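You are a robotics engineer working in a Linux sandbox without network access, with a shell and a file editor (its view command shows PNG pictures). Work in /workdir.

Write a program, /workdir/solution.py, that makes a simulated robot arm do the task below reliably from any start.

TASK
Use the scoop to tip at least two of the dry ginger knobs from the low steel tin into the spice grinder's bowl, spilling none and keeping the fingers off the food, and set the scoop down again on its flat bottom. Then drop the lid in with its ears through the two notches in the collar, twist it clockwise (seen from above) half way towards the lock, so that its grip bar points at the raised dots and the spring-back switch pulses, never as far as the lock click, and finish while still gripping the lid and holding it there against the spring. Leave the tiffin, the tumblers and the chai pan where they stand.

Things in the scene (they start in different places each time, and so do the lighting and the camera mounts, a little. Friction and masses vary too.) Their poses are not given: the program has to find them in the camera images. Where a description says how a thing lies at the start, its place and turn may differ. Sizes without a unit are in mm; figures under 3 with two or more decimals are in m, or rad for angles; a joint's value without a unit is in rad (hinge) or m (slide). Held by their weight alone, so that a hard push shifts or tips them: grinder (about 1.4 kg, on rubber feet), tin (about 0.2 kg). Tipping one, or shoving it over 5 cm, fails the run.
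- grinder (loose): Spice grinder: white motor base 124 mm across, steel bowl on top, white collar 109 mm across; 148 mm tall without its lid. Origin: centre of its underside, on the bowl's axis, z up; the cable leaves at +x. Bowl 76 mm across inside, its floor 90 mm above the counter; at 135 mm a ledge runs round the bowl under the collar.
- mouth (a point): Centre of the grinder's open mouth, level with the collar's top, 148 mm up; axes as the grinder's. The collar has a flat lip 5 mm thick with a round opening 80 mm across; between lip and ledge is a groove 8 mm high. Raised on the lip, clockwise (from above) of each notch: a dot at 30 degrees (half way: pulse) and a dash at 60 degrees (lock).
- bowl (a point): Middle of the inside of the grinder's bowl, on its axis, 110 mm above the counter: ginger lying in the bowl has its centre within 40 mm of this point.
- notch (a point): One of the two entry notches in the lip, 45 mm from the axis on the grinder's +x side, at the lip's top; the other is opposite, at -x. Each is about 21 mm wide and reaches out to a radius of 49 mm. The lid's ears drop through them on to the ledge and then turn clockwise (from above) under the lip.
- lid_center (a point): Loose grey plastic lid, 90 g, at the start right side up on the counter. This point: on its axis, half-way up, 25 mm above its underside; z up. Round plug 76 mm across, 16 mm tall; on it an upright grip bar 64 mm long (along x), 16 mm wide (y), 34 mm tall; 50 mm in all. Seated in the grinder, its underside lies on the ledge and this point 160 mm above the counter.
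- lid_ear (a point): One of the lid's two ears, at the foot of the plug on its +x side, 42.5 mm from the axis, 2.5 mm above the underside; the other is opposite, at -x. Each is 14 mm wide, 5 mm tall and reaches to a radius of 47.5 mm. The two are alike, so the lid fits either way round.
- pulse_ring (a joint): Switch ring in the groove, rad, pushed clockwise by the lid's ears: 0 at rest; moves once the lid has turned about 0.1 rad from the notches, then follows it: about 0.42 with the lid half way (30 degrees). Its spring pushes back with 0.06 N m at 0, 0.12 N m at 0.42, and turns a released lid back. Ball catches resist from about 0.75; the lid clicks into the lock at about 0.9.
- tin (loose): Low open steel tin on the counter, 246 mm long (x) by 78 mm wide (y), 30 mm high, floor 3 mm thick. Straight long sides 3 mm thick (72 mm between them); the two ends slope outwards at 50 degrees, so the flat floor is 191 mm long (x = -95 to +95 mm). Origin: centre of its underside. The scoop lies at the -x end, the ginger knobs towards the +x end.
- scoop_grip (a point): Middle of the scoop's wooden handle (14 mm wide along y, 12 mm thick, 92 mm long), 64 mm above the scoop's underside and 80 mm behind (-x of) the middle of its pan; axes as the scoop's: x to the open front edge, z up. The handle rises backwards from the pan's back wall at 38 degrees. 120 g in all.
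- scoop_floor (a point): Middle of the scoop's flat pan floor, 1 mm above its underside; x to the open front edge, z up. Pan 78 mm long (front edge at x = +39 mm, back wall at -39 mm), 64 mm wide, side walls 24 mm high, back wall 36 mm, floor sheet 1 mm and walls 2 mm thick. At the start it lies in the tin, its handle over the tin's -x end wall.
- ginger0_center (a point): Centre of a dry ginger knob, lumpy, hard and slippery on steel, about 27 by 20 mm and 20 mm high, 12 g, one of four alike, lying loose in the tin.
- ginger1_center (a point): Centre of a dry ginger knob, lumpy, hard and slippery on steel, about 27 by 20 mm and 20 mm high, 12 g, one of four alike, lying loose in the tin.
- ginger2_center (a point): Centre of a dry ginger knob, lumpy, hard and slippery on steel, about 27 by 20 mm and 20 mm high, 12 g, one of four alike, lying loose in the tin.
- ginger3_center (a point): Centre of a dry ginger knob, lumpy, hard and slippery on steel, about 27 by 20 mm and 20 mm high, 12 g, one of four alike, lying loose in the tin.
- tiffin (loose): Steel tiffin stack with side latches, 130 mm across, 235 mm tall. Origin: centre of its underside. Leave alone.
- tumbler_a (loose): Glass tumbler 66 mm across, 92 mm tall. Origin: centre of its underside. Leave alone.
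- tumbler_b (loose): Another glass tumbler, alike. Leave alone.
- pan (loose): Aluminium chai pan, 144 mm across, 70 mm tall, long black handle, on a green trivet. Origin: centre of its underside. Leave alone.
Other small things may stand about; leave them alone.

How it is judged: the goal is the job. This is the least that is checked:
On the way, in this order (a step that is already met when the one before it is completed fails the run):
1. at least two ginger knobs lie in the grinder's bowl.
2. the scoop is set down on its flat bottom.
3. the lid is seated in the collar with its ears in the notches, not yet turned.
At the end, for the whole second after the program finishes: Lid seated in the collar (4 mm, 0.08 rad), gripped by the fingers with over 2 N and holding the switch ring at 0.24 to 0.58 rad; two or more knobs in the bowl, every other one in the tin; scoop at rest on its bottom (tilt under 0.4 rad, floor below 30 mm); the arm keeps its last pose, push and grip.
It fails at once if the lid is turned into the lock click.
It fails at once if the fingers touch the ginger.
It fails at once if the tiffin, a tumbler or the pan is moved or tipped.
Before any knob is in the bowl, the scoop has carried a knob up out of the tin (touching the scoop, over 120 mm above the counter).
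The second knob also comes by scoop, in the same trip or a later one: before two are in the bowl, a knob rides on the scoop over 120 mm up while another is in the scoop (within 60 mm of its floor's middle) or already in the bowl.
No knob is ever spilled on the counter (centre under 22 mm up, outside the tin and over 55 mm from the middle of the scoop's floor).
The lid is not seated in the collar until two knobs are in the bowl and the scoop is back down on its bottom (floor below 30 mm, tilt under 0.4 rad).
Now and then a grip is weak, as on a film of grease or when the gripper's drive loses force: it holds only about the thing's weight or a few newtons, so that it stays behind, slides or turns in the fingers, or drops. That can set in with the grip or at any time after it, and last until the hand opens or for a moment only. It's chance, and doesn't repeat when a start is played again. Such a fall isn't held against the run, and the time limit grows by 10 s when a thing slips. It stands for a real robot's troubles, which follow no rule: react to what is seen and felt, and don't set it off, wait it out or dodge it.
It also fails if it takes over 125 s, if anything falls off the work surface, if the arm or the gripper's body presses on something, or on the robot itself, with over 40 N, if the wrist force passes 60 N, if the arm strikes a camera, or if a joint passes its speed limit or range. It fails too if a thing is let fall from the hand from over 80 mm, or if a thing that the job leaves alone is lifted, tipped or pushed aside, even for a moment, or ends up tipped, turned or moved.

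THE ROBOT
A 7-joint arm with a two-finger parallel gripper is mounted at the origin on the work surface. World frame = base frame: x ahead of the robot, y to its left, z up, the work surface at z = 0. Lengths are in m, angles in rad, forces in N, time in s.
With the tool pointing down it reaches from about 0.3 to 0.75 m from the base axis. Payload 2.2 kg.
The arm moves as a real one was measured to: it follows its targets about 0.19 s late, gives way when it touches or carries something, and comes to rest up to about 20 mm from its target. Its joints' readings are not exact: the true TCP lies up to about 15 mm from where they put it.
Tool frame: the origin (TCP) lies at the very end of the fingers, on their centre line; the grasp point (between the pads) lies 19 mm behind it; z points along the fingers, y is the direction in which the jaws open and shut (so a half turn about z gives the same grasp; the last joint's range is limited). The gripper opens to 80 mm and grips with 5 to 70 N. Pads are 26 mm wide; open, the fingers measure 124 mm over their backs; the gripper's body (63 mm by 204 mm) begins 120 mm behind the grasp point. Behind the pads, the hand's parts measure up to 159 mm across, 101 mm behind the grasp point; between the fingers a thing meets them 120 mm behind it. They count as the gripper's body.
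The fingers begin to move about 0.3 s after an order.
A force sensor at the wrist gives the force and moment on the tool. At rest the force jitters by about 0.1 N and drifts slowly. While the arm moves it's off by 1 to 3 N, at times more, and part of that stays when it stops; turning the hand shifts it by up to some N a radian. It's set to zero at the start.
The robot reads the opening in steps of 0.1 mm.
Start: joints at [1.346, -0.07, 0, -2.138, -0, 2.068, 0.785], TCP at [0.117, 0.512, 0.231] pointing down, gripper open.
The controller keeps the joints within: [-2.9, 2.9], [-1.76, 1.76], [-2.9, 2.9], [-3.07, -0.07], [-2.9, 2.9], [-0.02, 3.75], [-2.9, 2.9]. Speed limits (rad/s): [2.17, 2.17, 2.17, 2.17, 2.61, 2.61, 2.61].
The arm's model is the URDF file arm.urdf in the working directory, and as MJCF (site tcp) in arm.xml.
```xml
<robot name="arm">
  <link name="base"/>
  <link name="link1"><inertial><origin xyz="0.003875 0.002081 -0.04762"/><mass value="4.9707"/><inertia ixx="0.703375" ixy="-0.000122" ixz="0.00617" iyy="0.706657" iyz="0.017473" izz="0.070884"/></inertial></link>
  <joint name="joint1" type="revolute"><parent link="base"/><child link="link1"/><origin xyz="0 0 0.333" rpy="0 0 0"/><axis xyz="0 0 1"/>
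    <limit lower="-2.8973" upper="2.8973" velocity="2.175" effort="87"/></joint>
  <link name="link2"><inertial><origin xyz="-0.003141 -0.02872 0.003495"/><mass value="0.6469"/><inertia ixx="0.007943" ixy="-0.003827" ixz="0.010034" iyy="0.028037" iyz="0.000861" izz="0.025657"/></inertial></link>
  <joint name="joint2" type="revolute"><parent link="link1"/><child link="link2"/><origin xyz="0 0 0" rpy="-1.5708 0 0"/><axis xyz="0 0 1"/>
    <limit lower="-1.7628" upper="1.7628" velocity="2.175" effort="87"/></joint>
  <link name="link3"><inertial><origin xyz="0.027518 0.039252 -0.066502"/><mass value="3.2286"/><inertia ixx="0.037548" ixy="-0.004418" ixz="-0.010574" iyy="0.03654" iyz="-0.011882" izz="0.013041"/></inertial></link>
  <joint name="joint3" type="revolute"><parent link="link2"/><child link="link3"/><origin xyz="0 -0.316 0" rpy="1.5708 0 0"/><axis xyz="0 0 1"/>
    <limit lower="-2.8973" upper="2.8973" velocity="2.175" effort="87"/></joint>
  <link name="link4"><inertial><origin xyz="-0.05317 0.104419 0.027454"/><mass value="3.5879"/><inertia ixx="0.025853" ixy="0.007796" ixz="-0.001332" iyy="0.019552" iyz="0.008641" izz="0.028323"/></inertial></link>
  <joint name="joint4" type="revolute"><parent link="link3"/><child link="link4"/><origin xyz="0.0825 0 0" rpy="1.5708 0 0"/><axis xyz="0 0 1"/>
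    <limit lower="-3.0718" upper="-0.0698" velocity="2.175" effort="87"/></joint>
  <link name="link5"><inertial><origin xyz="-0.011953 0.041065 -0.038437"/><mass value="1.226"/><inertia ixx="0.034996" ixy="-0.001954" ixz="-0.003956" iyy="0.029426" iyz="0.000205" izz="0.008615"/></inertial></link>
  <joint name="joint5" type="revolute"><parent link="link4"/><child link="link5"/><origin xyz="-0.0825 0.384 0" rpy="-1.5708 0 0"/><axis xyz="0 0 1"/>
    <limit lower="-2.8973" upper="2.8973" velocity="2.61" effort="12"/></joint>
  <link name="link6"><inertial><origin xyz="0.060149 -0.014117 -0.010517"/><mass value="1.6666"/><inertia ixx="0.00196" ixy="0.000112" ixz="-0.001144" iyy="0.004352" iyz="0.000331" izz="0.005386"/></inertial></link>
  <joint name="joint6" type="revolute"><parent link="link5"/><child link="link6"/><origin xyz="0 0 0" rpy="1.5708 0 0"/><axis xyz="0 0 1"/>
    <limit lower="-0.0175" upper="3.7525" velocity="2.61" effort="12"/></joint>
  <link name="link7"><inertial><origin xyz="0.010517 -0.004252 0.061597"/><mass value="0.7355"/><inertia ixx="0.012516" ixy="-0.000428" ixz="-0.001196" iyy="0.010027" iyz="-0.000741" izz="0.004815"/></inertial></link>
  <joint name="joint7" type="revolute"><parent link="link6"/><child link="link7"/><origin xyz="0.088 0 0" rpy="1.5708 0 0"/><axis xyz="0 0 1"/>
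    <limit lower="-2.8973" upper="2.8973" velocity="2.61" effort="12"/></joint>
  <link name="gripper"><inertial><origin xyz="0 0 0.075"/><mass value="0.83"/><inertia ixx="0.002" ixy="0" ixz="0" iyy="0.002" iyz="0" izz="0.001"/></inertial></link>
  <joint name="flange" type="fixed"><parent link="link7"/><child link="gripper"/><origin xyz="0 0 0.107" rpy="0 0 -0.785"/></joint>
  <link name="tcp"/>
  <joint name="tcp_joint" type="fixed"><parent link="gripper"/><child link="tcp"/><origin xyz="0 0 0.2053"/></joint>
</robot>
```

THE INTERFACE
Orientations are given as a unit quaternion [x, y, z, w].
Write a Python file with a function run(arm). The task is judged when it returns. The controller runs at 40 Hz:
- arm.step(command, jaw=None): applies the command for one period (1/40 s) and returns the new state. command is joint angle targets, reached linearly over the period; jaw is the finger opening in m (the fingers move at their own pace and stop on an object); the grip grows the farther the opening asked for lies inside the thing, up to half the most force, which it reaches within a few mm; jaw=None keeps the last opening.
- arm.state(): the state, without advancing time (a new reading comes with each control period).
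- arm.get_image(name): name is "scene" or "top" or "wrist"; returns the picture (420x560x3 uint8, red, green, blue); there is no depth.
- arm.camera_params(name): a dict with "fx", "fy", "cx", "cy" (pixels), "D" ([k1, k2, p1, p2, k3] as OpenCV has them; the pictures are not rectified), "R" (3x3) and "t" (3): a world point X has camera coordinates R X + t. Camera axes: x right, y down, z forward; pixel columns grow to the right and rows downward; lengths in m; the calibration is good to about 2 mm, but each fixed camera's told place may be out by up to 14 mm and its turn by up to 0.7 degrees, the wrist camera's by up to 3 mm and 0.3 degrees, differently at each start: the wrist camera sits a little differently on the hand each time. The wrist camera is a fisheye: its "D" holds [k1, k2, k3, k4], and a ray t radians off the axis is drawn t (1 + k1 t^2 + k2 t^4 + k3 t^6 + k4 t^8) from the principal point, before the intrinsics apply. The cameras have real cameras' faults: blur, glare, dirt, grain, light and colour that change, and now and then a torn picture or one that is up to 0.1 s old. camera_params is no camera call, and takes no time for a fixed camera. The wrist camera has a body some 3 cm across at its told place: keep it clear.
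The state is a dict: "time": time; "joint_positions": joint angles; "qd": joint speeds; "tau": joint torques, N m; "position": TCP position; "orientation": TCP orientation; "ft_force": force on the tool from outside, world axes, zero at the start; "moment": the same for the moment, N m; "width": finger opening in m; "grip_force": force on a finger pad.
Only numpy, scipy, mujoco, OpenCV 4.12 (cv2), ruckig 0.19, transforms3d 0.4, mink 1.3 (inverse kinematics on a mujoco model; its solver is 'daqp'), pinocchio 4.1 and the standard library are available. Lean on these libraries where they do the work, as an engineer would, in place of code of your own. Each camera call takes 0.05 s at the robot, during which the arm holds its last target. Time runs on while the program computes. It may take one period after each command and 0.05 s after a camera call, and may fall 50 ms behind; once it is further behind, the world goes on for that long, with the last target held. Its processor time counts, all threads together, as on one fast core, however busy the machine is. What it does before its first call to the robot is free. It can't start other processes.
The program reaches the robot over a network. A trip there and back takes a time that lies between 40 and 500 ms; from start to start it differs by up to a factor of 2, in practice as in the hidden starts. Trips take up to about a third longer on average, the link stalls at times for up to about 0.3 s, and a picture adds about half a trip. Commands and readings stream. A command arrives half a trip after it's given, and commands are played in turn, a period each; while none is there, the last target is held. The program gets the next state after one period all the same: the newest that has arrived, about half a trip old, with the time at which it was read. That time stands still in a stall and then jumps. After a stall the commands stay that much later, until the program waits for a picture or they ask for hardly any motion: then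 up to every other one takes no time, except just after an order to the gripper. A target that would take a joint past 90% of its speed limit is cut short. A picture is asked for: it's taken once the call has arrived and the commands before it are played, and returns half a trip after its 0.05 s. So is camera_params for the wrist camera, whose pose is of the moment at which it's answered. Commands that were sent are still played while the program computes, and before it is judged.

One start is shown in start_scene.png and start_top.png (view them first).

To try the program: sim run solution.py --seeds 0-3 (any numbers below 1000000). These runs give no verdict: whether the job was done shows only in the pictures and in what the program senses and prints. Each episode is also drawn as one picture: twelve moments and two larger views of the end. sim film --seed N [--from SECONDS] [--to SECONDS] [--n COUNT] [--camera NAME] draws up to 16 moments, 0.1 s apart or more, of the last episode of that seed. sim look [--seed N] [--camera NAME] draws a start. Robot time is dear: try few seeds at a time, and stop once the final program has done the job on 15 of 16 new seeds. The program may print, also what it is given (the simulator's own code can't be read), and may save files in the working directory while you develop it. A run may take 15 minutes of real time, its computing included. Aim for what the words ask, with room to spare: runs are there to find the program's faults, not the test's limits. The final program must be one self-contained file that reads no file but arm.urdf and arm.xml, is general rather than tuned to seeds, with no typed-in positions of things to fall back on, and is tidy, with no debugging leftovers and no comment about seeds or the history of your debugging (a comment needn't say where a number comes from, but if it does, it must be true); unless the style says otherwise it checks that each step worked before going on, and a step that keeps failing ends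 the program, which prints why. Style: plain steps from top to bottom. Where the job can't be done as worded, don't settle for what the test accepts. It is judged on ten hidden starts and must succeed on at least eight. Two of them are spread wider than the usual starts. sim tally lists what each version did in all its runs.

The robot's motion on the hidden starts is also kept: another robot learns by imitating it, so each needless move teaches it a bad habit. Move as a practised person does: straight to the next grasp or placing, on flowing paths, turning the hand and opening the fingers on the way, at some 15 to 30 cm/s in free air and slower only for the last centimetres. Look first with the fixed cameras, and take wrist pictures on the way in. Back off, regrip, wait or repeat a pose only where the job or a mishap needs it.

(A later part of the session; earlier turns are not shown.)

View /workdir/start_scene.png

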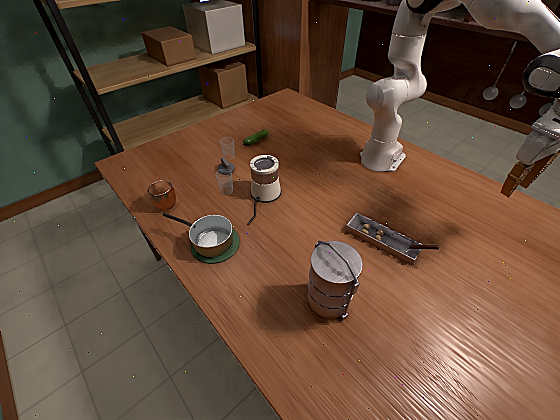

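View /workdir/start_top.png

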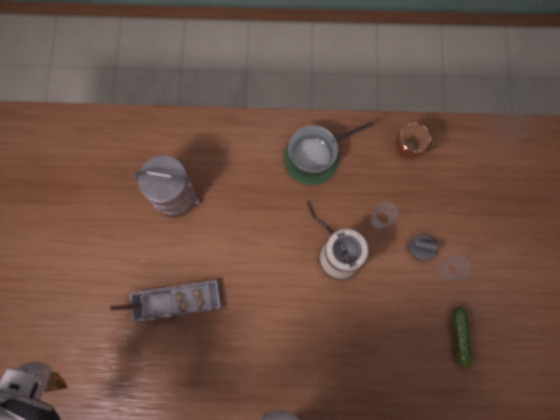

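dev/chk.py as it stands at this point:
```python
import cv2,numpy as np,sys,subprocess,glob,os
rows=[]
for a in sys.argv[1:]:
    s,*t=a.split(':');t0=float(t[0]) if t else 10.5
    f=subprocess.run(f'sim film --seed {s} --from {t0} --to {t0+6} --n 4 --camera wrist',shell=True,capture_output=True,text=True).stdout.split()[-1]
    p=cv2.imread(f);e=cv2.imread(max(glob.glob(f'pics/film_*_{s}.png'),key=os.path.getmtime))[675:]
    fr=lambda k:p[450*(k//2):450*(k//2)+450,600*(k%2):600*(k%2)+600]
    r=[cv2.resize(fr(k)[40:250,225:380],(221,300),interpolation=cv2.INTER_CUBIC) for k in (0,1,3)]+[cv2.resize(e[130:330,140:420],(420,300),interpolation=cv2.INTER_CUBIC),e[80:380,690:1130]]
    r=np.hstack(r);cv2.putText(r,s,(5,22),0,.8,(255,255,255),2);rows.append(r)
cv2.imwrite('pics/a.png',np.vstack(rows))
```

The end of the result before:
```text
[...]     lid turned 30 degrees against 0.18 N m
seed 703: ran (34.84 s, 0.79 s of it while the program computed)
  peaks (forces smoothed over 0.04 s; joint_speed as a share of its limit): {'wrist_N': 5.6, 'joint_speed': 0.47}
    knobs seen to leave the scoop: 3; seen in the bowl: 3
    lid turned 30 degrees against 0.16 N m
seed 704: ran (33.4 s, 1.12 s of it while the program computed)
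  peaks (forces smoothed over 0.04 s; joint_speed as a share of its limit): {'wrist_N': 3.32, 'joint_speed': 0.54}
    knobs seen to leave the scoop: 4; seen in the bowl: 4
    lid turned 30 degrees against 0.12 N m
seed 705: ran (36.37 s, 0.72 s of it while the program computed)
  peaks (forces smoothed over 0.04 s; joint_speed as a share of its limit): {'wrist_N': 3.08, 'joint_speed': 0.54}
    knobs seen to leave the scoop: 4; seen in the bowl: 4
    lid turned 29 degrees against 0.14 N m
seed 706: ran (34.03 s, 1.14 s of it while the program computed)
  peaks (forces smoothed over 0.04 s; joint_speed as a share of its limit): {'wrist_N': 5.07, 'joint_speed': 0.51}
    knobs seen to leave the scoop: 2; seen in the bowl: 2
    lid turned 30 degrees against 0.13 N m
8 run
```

```bash
cd /workdir && python dev/chk.py 411:12.5 700:17.5 701:11.5 702:11 703:12 704:11.5 705:12.5 706:11.5; sim run solution.py --seeds 707-715 | grep -v "drawn\|printed:"; sim tally | tail -1
```

View /workdir/pics/a.png

```text
seed 707: ran (34.18 s, 1.02 s of it while the program computed)
  peaks (forces smoothed over 0.04 s; joint_speed as a share of its limit): {'wrist_N': 3.2, 'joint_speed': 0.54}
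    knobs seen to leave the scoop: 4; seen in the bowl: 3
    lid turned 30 degrees against 0.16 N m
seed 708: ran (32.12 s, 0.64 s of it while the program computed)
  peaks (forces smoothed over 0.04 s; joint_speed as a share of its limit): {'wrist_N': 4.55, 'joint_speed': 0.55}
    knobs seen to leave the scoop: 4; seen in the bowl: 4
    lid turned 29 degrees against 0.13 N m
seed 709: ran (36.68 s, 1.13 s of it while the program computed)
  peaks (forces smoothed over 0.04 s; joint_speed as a share of its limit): {'wrist_N': 4.29, 'joint_speed': 0.54}
    knobs seen to leave the scoop: 3; seen in the bowl: 3
    lid turned 31 degrees against 0.12 N m
seed 710: ran (33.16 s, 0.69 s of it while the program computed)
  peaks (forces smoothed over 0.04 s; joint_speed as a share of its limit): {'wrist_N': 3.72, 'joint_speed': 0.54}
    knobs seen to leave the scoop: 4; seen in the bowl: 4
    lid turned 31 degrees against 0.15 N m
seed 711: ran (32.52 s, 0.54 s of it while the program computed)
  peaks (forces smoothed over 0.04 s; joint_speed as a share of its limit): {'wrist_N': 5.22, 'joint_speed': 0.54}
    knobs seen to leave the scoop: 4; seen in the bowl: 4
    lid turned 30 degrees against 0.20 N m
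seed 712: ran (32.9 s, 0.82 s of it while the program computed)
  peaks (forces smoothed over 0.04 s; joint_speed as a share of its limit): {'wrist_N': 4.5, 'joint_speed': 0.54}
    knobs seen to leave the scoop: 3; seen in the bowl: 3
    lid turned 30 degrees against 0.12 N m
seed 713: ran (33.02 s, 0.82 s of it while the program computed)
  peaks (forces smoothed over 0.04 s; joint_speed as a share of its limit): {'wrist_N': 4.0, 'joint_speed': 0.54}
    knobs seen to leave the scoop: 4; seen in the bowl: 3
    lid turned 30 degrees against 0.18 N m
seed 714: ran (31.87 s, 1.12 s of it while the program computed)
  peaks (forces smoothed over 0.04 s; joint_speed as a share of its limit): {'wrist_N': 4.07, 'joint_speed': 0.61}
    knobs seen to leave the scoop: 2; seen in the bowl: 2
    lid turned 30 degrees against 0.22 N m
seed 715: ran (33.22 s, 0.79 s of it while the program computed)
  peaks (forces smoothed over 0.04 s; joint_speed as a share of its limit): {'wrist_N': 5.38, 'joint_speed': 0.56}
    knobs seen to leave the scoop: 4; seen in the bowl: 3
    lid turned 29 degrees against 0.13 N m
9 run
version 22, solution.py as it stands: 17 runs, on seeds 411,700-715; peak wrist force 6 N, highest fall 57 mm, largest shift of a thing to be left alone 0 mm
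```

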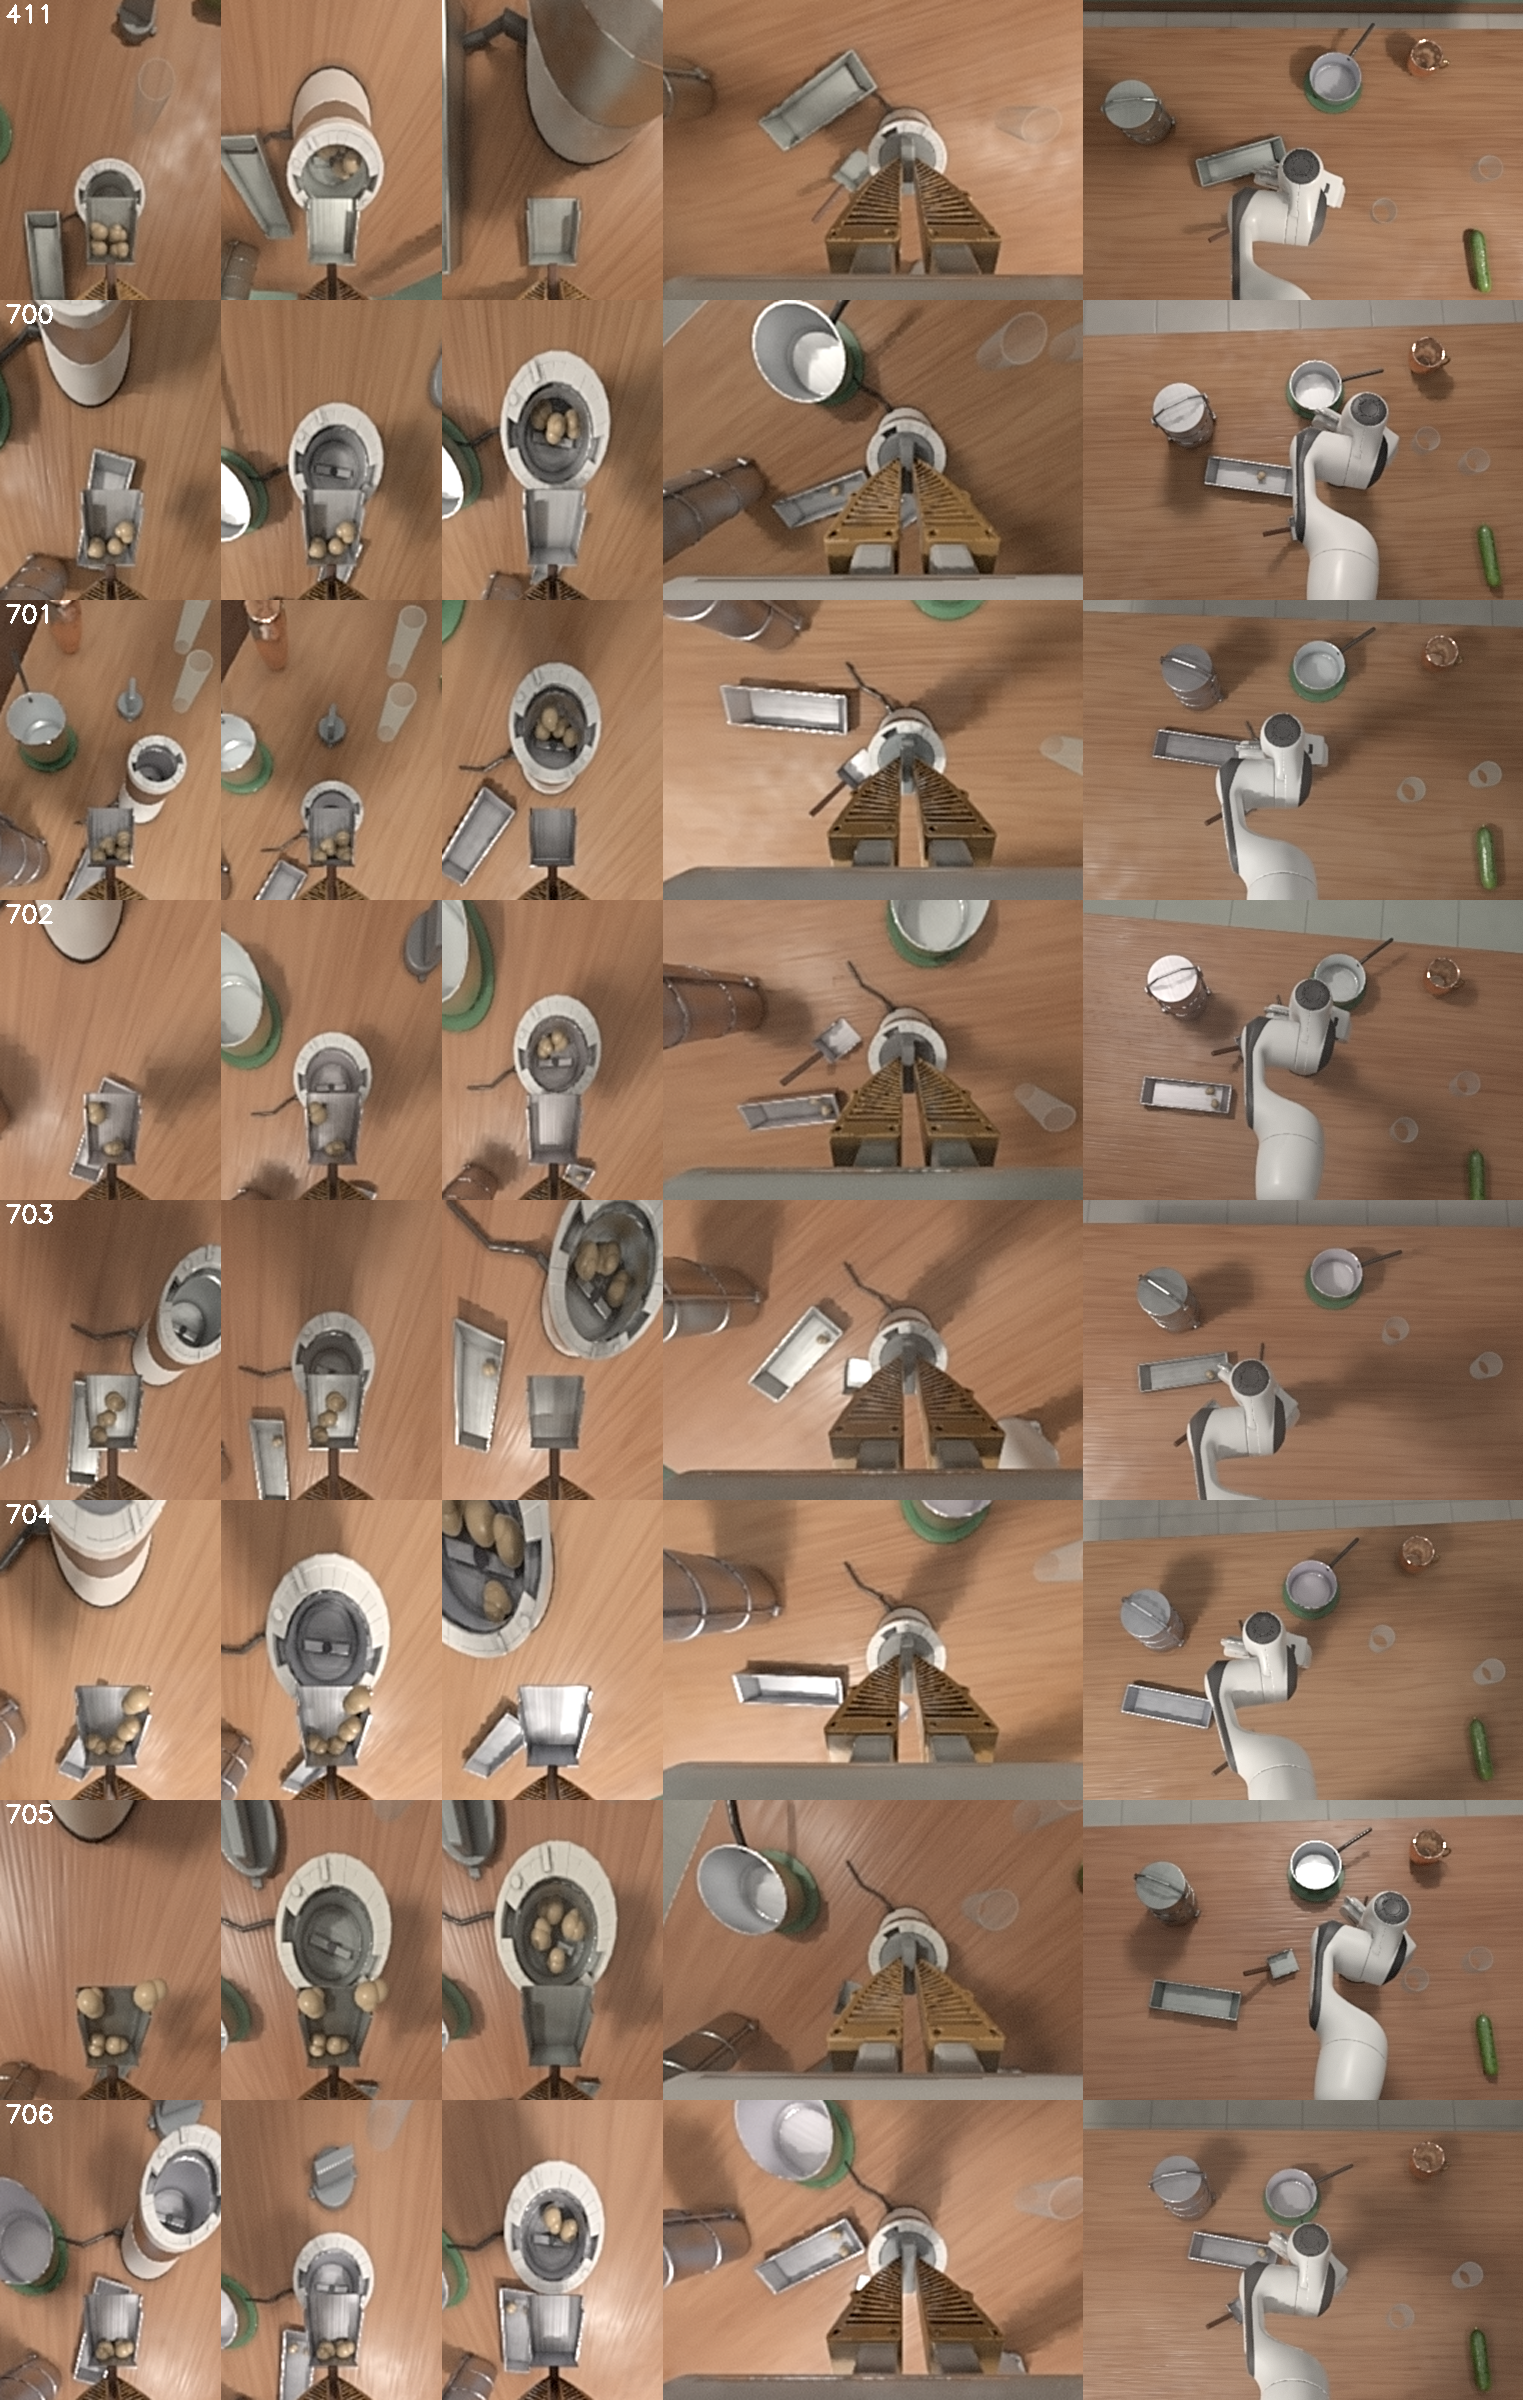

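```bash
cd /workdir && python dev/chk.py 707:11.5 708:10.5 709:12 710:11 711:10.5 712:11 713:11 714:10.5 715:11; md5sum solution.py; grep -n "^import\|^from\|from_xml_path" solution.py; wc -l solution.py
```

View /workdir/pics/a.png

```text
44838491a612c04074e7ccc672d9560c  solution.py
7:import itertools
8:from collections import deque, namedtuple
10:import cv2
11:import mujoco
12:import numpy as np
13:from numpy.linalg import inv, norm
14:from scipy.linalg import solveh_banded
15:from scipy.ndimage import convolve1d, gaussian_filter1d
16:from scipy.signal import fftconvolve
17:from scipy.spatial import ConvexHull
18:from scipy.spatial.transform import Rotation
642:        self.model = mujoco.MjModel.from_xml_path("arm.xml")
1448 solution.py
```

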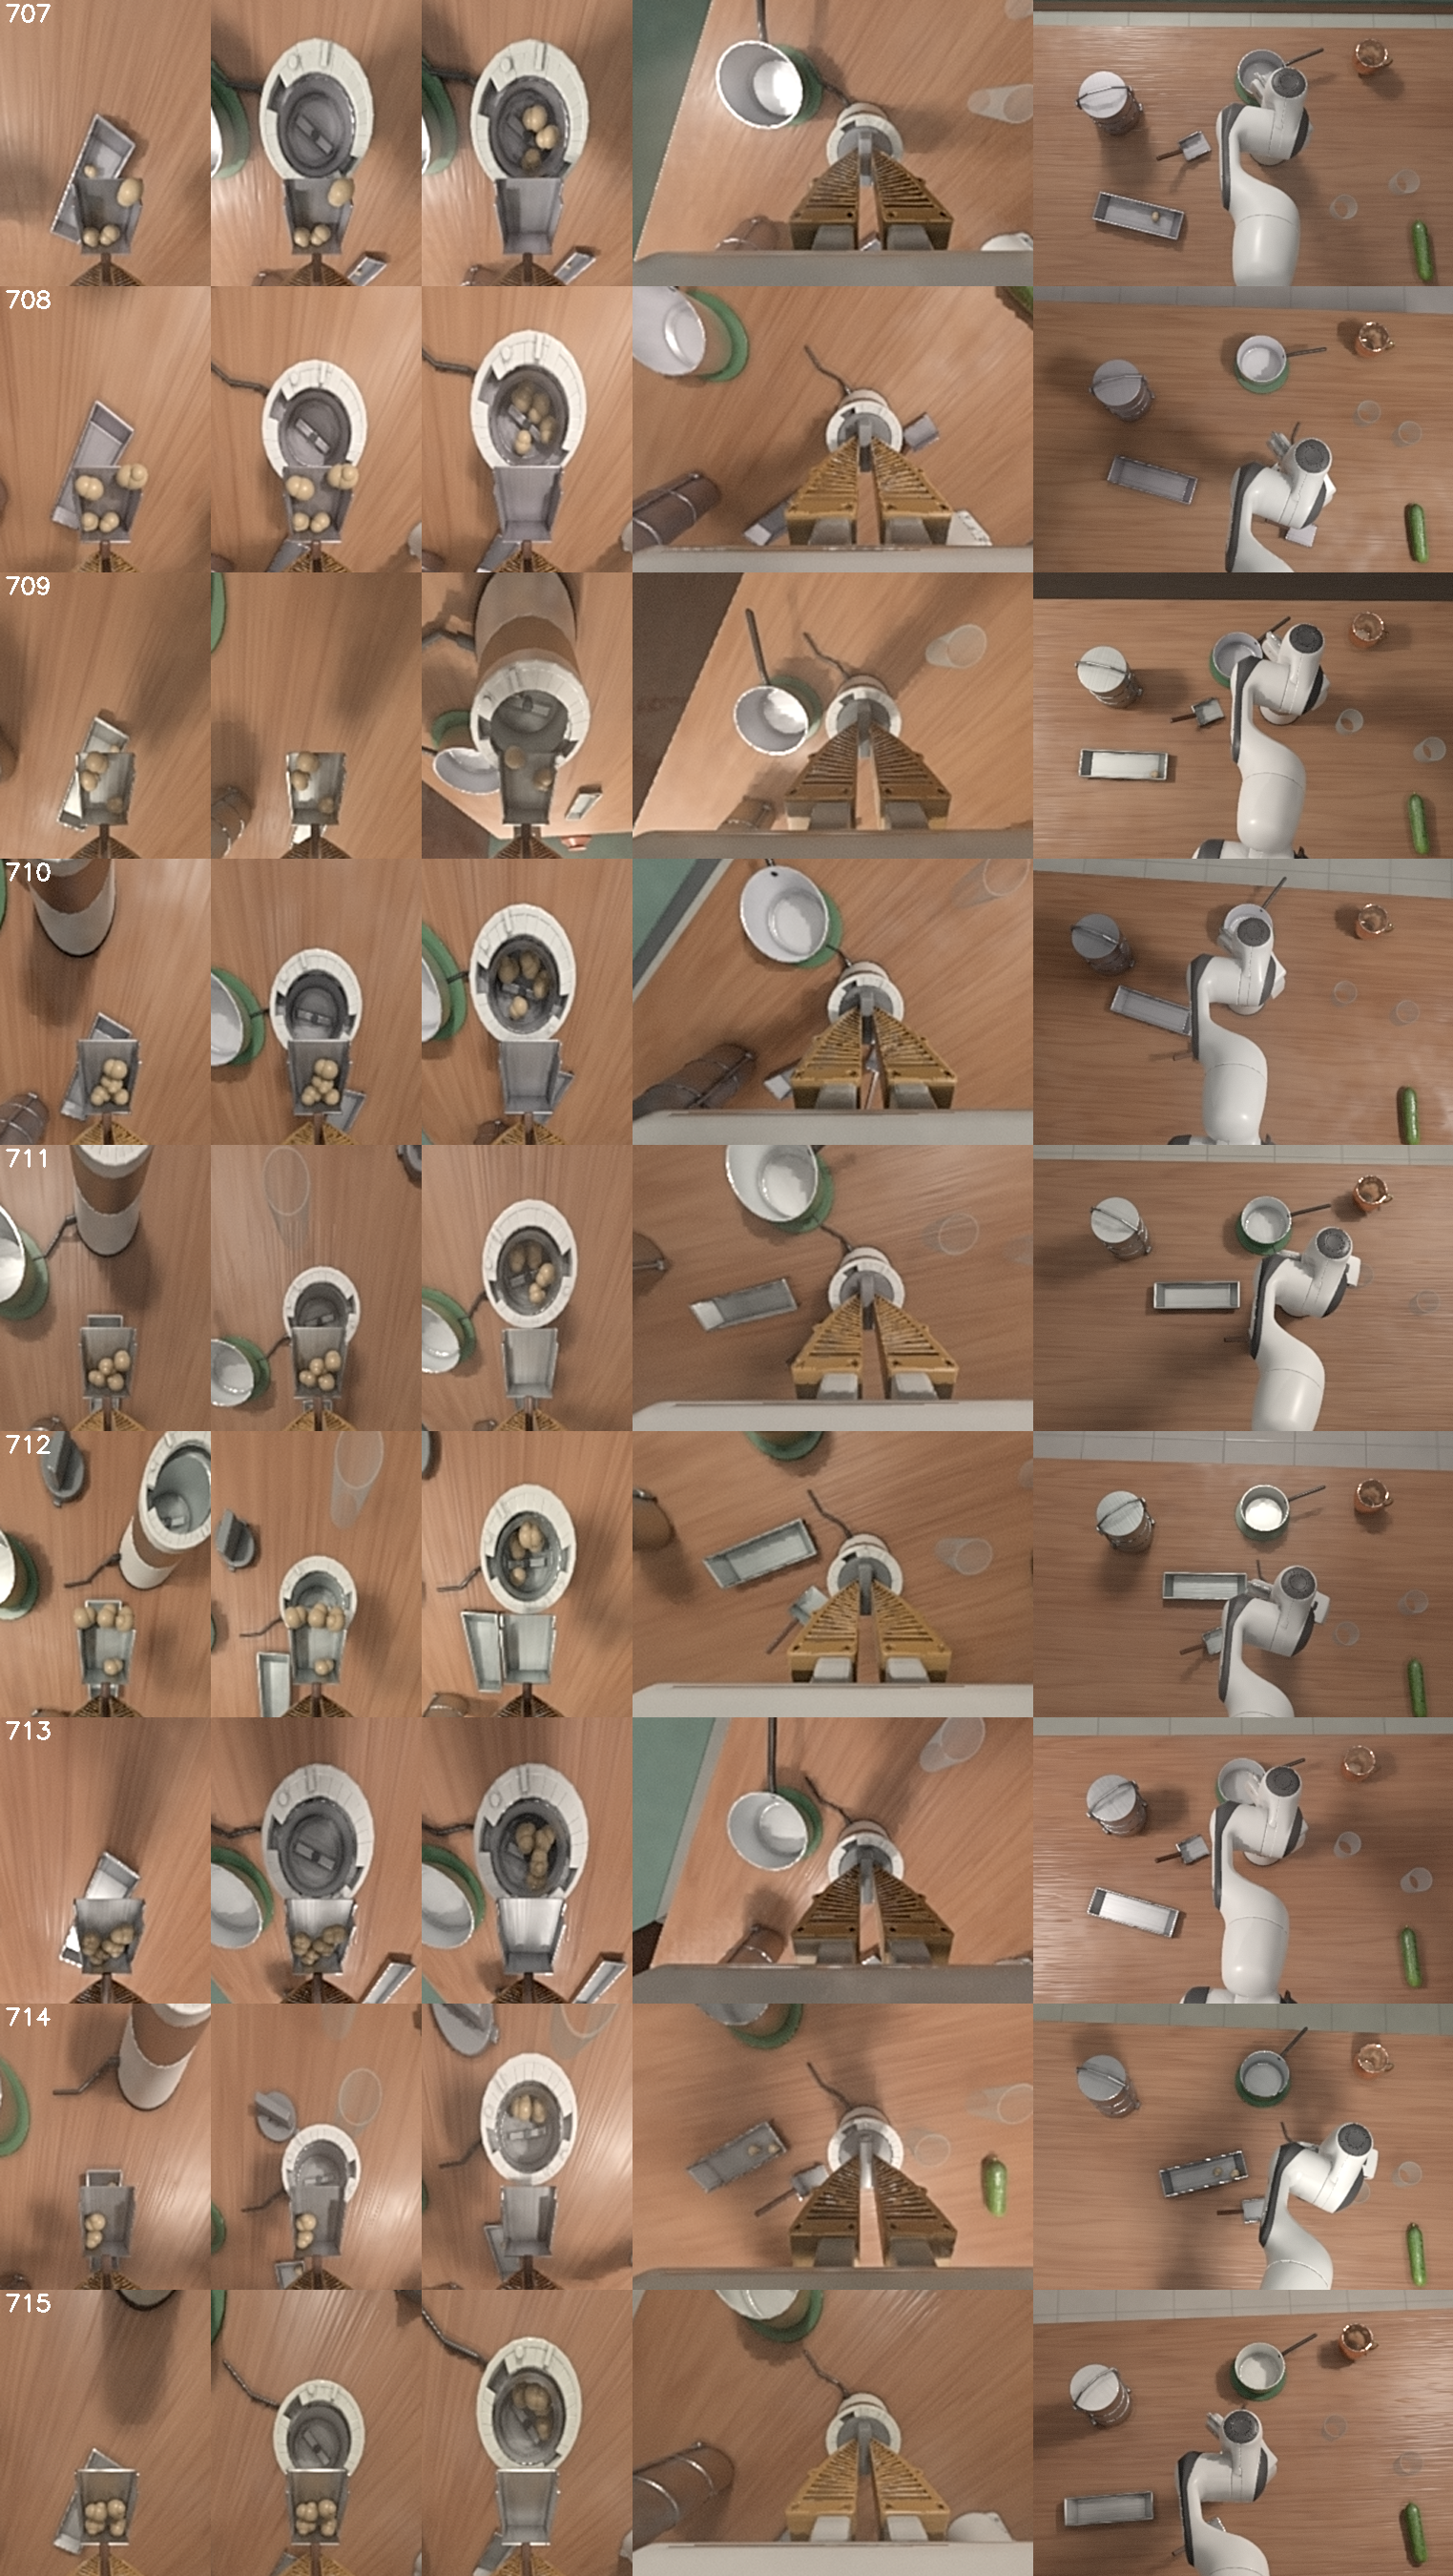

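```bash
cd /workdir && f=$(sim film --seed 712 --from 14.4 --to 16.5 --n 4 --camera wrist | awk '{print $NF}'); g=$(sim film --seed 712 --from 15 --to 24 --n 4 --camera top | awk '{print $NF}'); python - <<E
import cv2,numpy as np
p=cv2.imread('$f');q=cv2.imread('$g');fr=lambda p,k:p[450*(k//2):450*(k//2)+450,600*(k%2):600*(k%2)+600]
a=np.hstack([cv2.resize(fr(p,k)[80:220,250:355],(420,560),interpolation=cv2.INTER_CUBIC) for k in range(4)])
b=np.hstack([cv2.resize(fr(q,k)[150:360,180:460],(840,630),interpolation=cv2.INTER_CUBIC) for k in (0,3)])
cv2.imwrite('pics/a.png',np.vstack([a,b]))
E
```

View /workdir/pics/a.png

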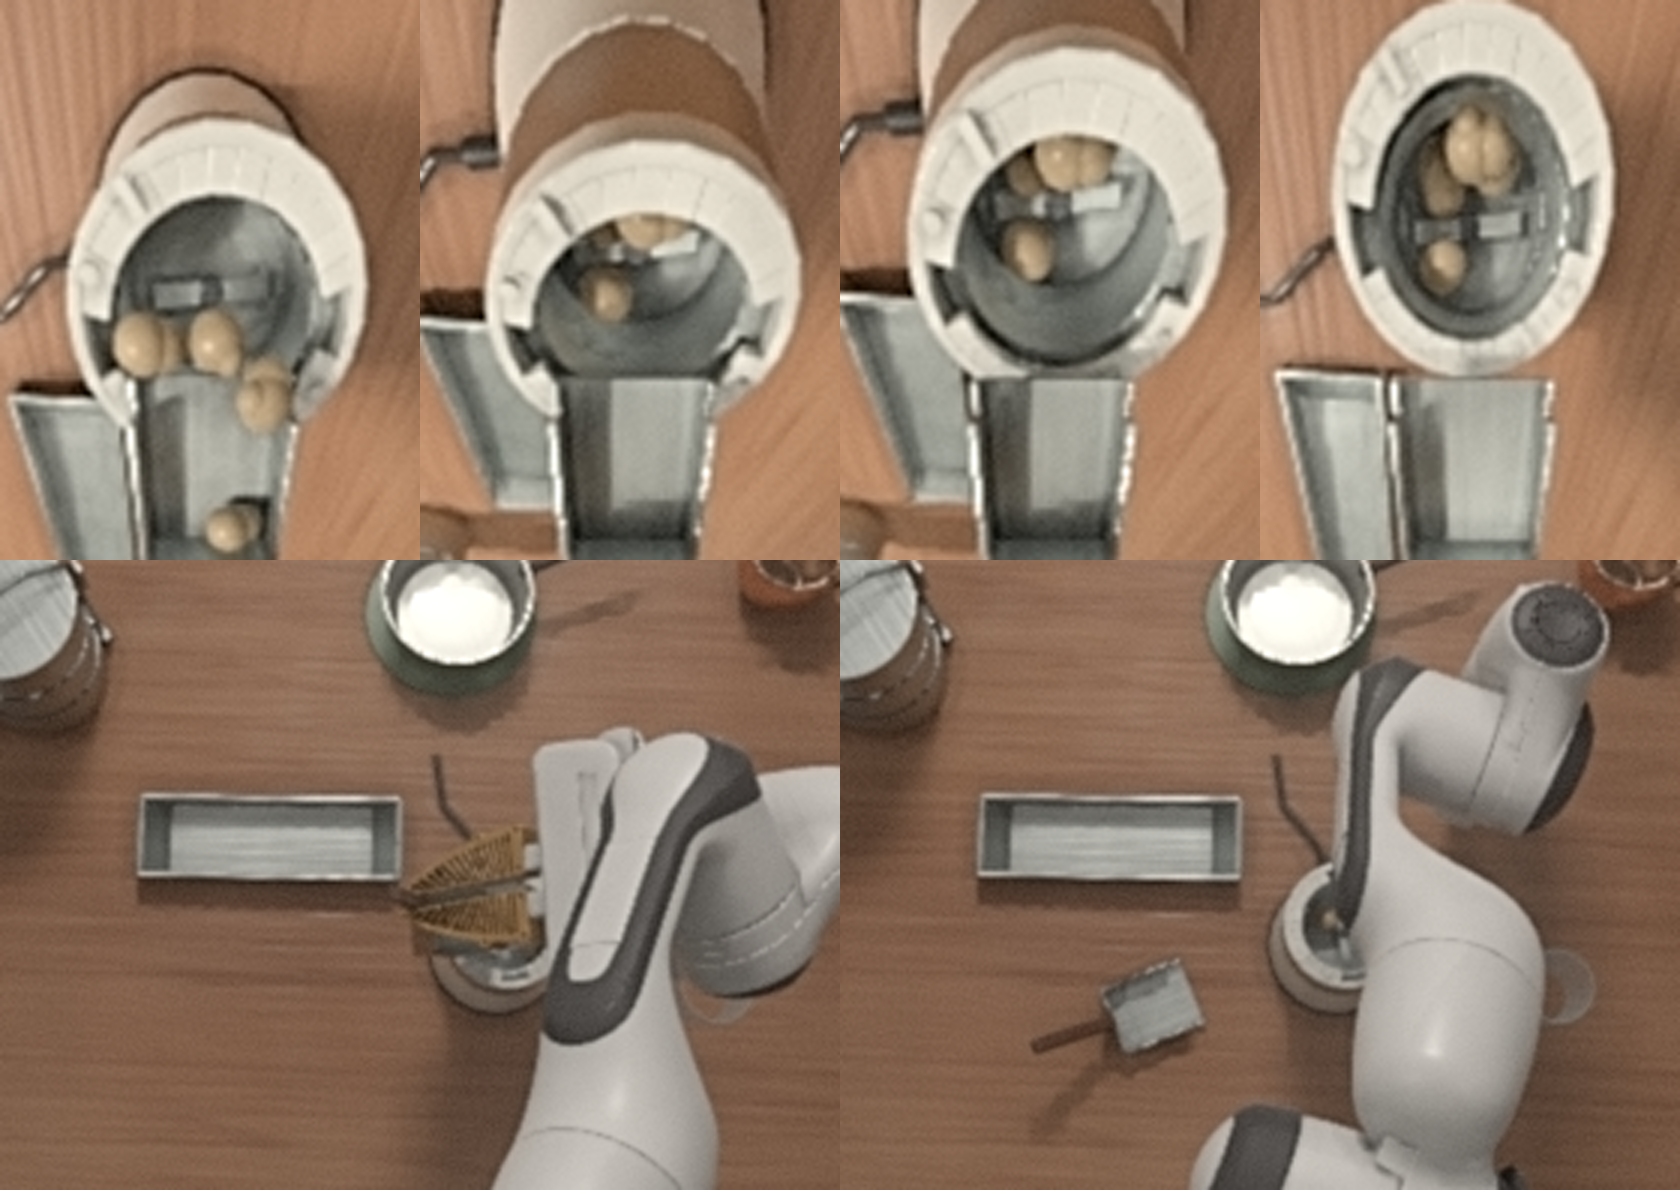

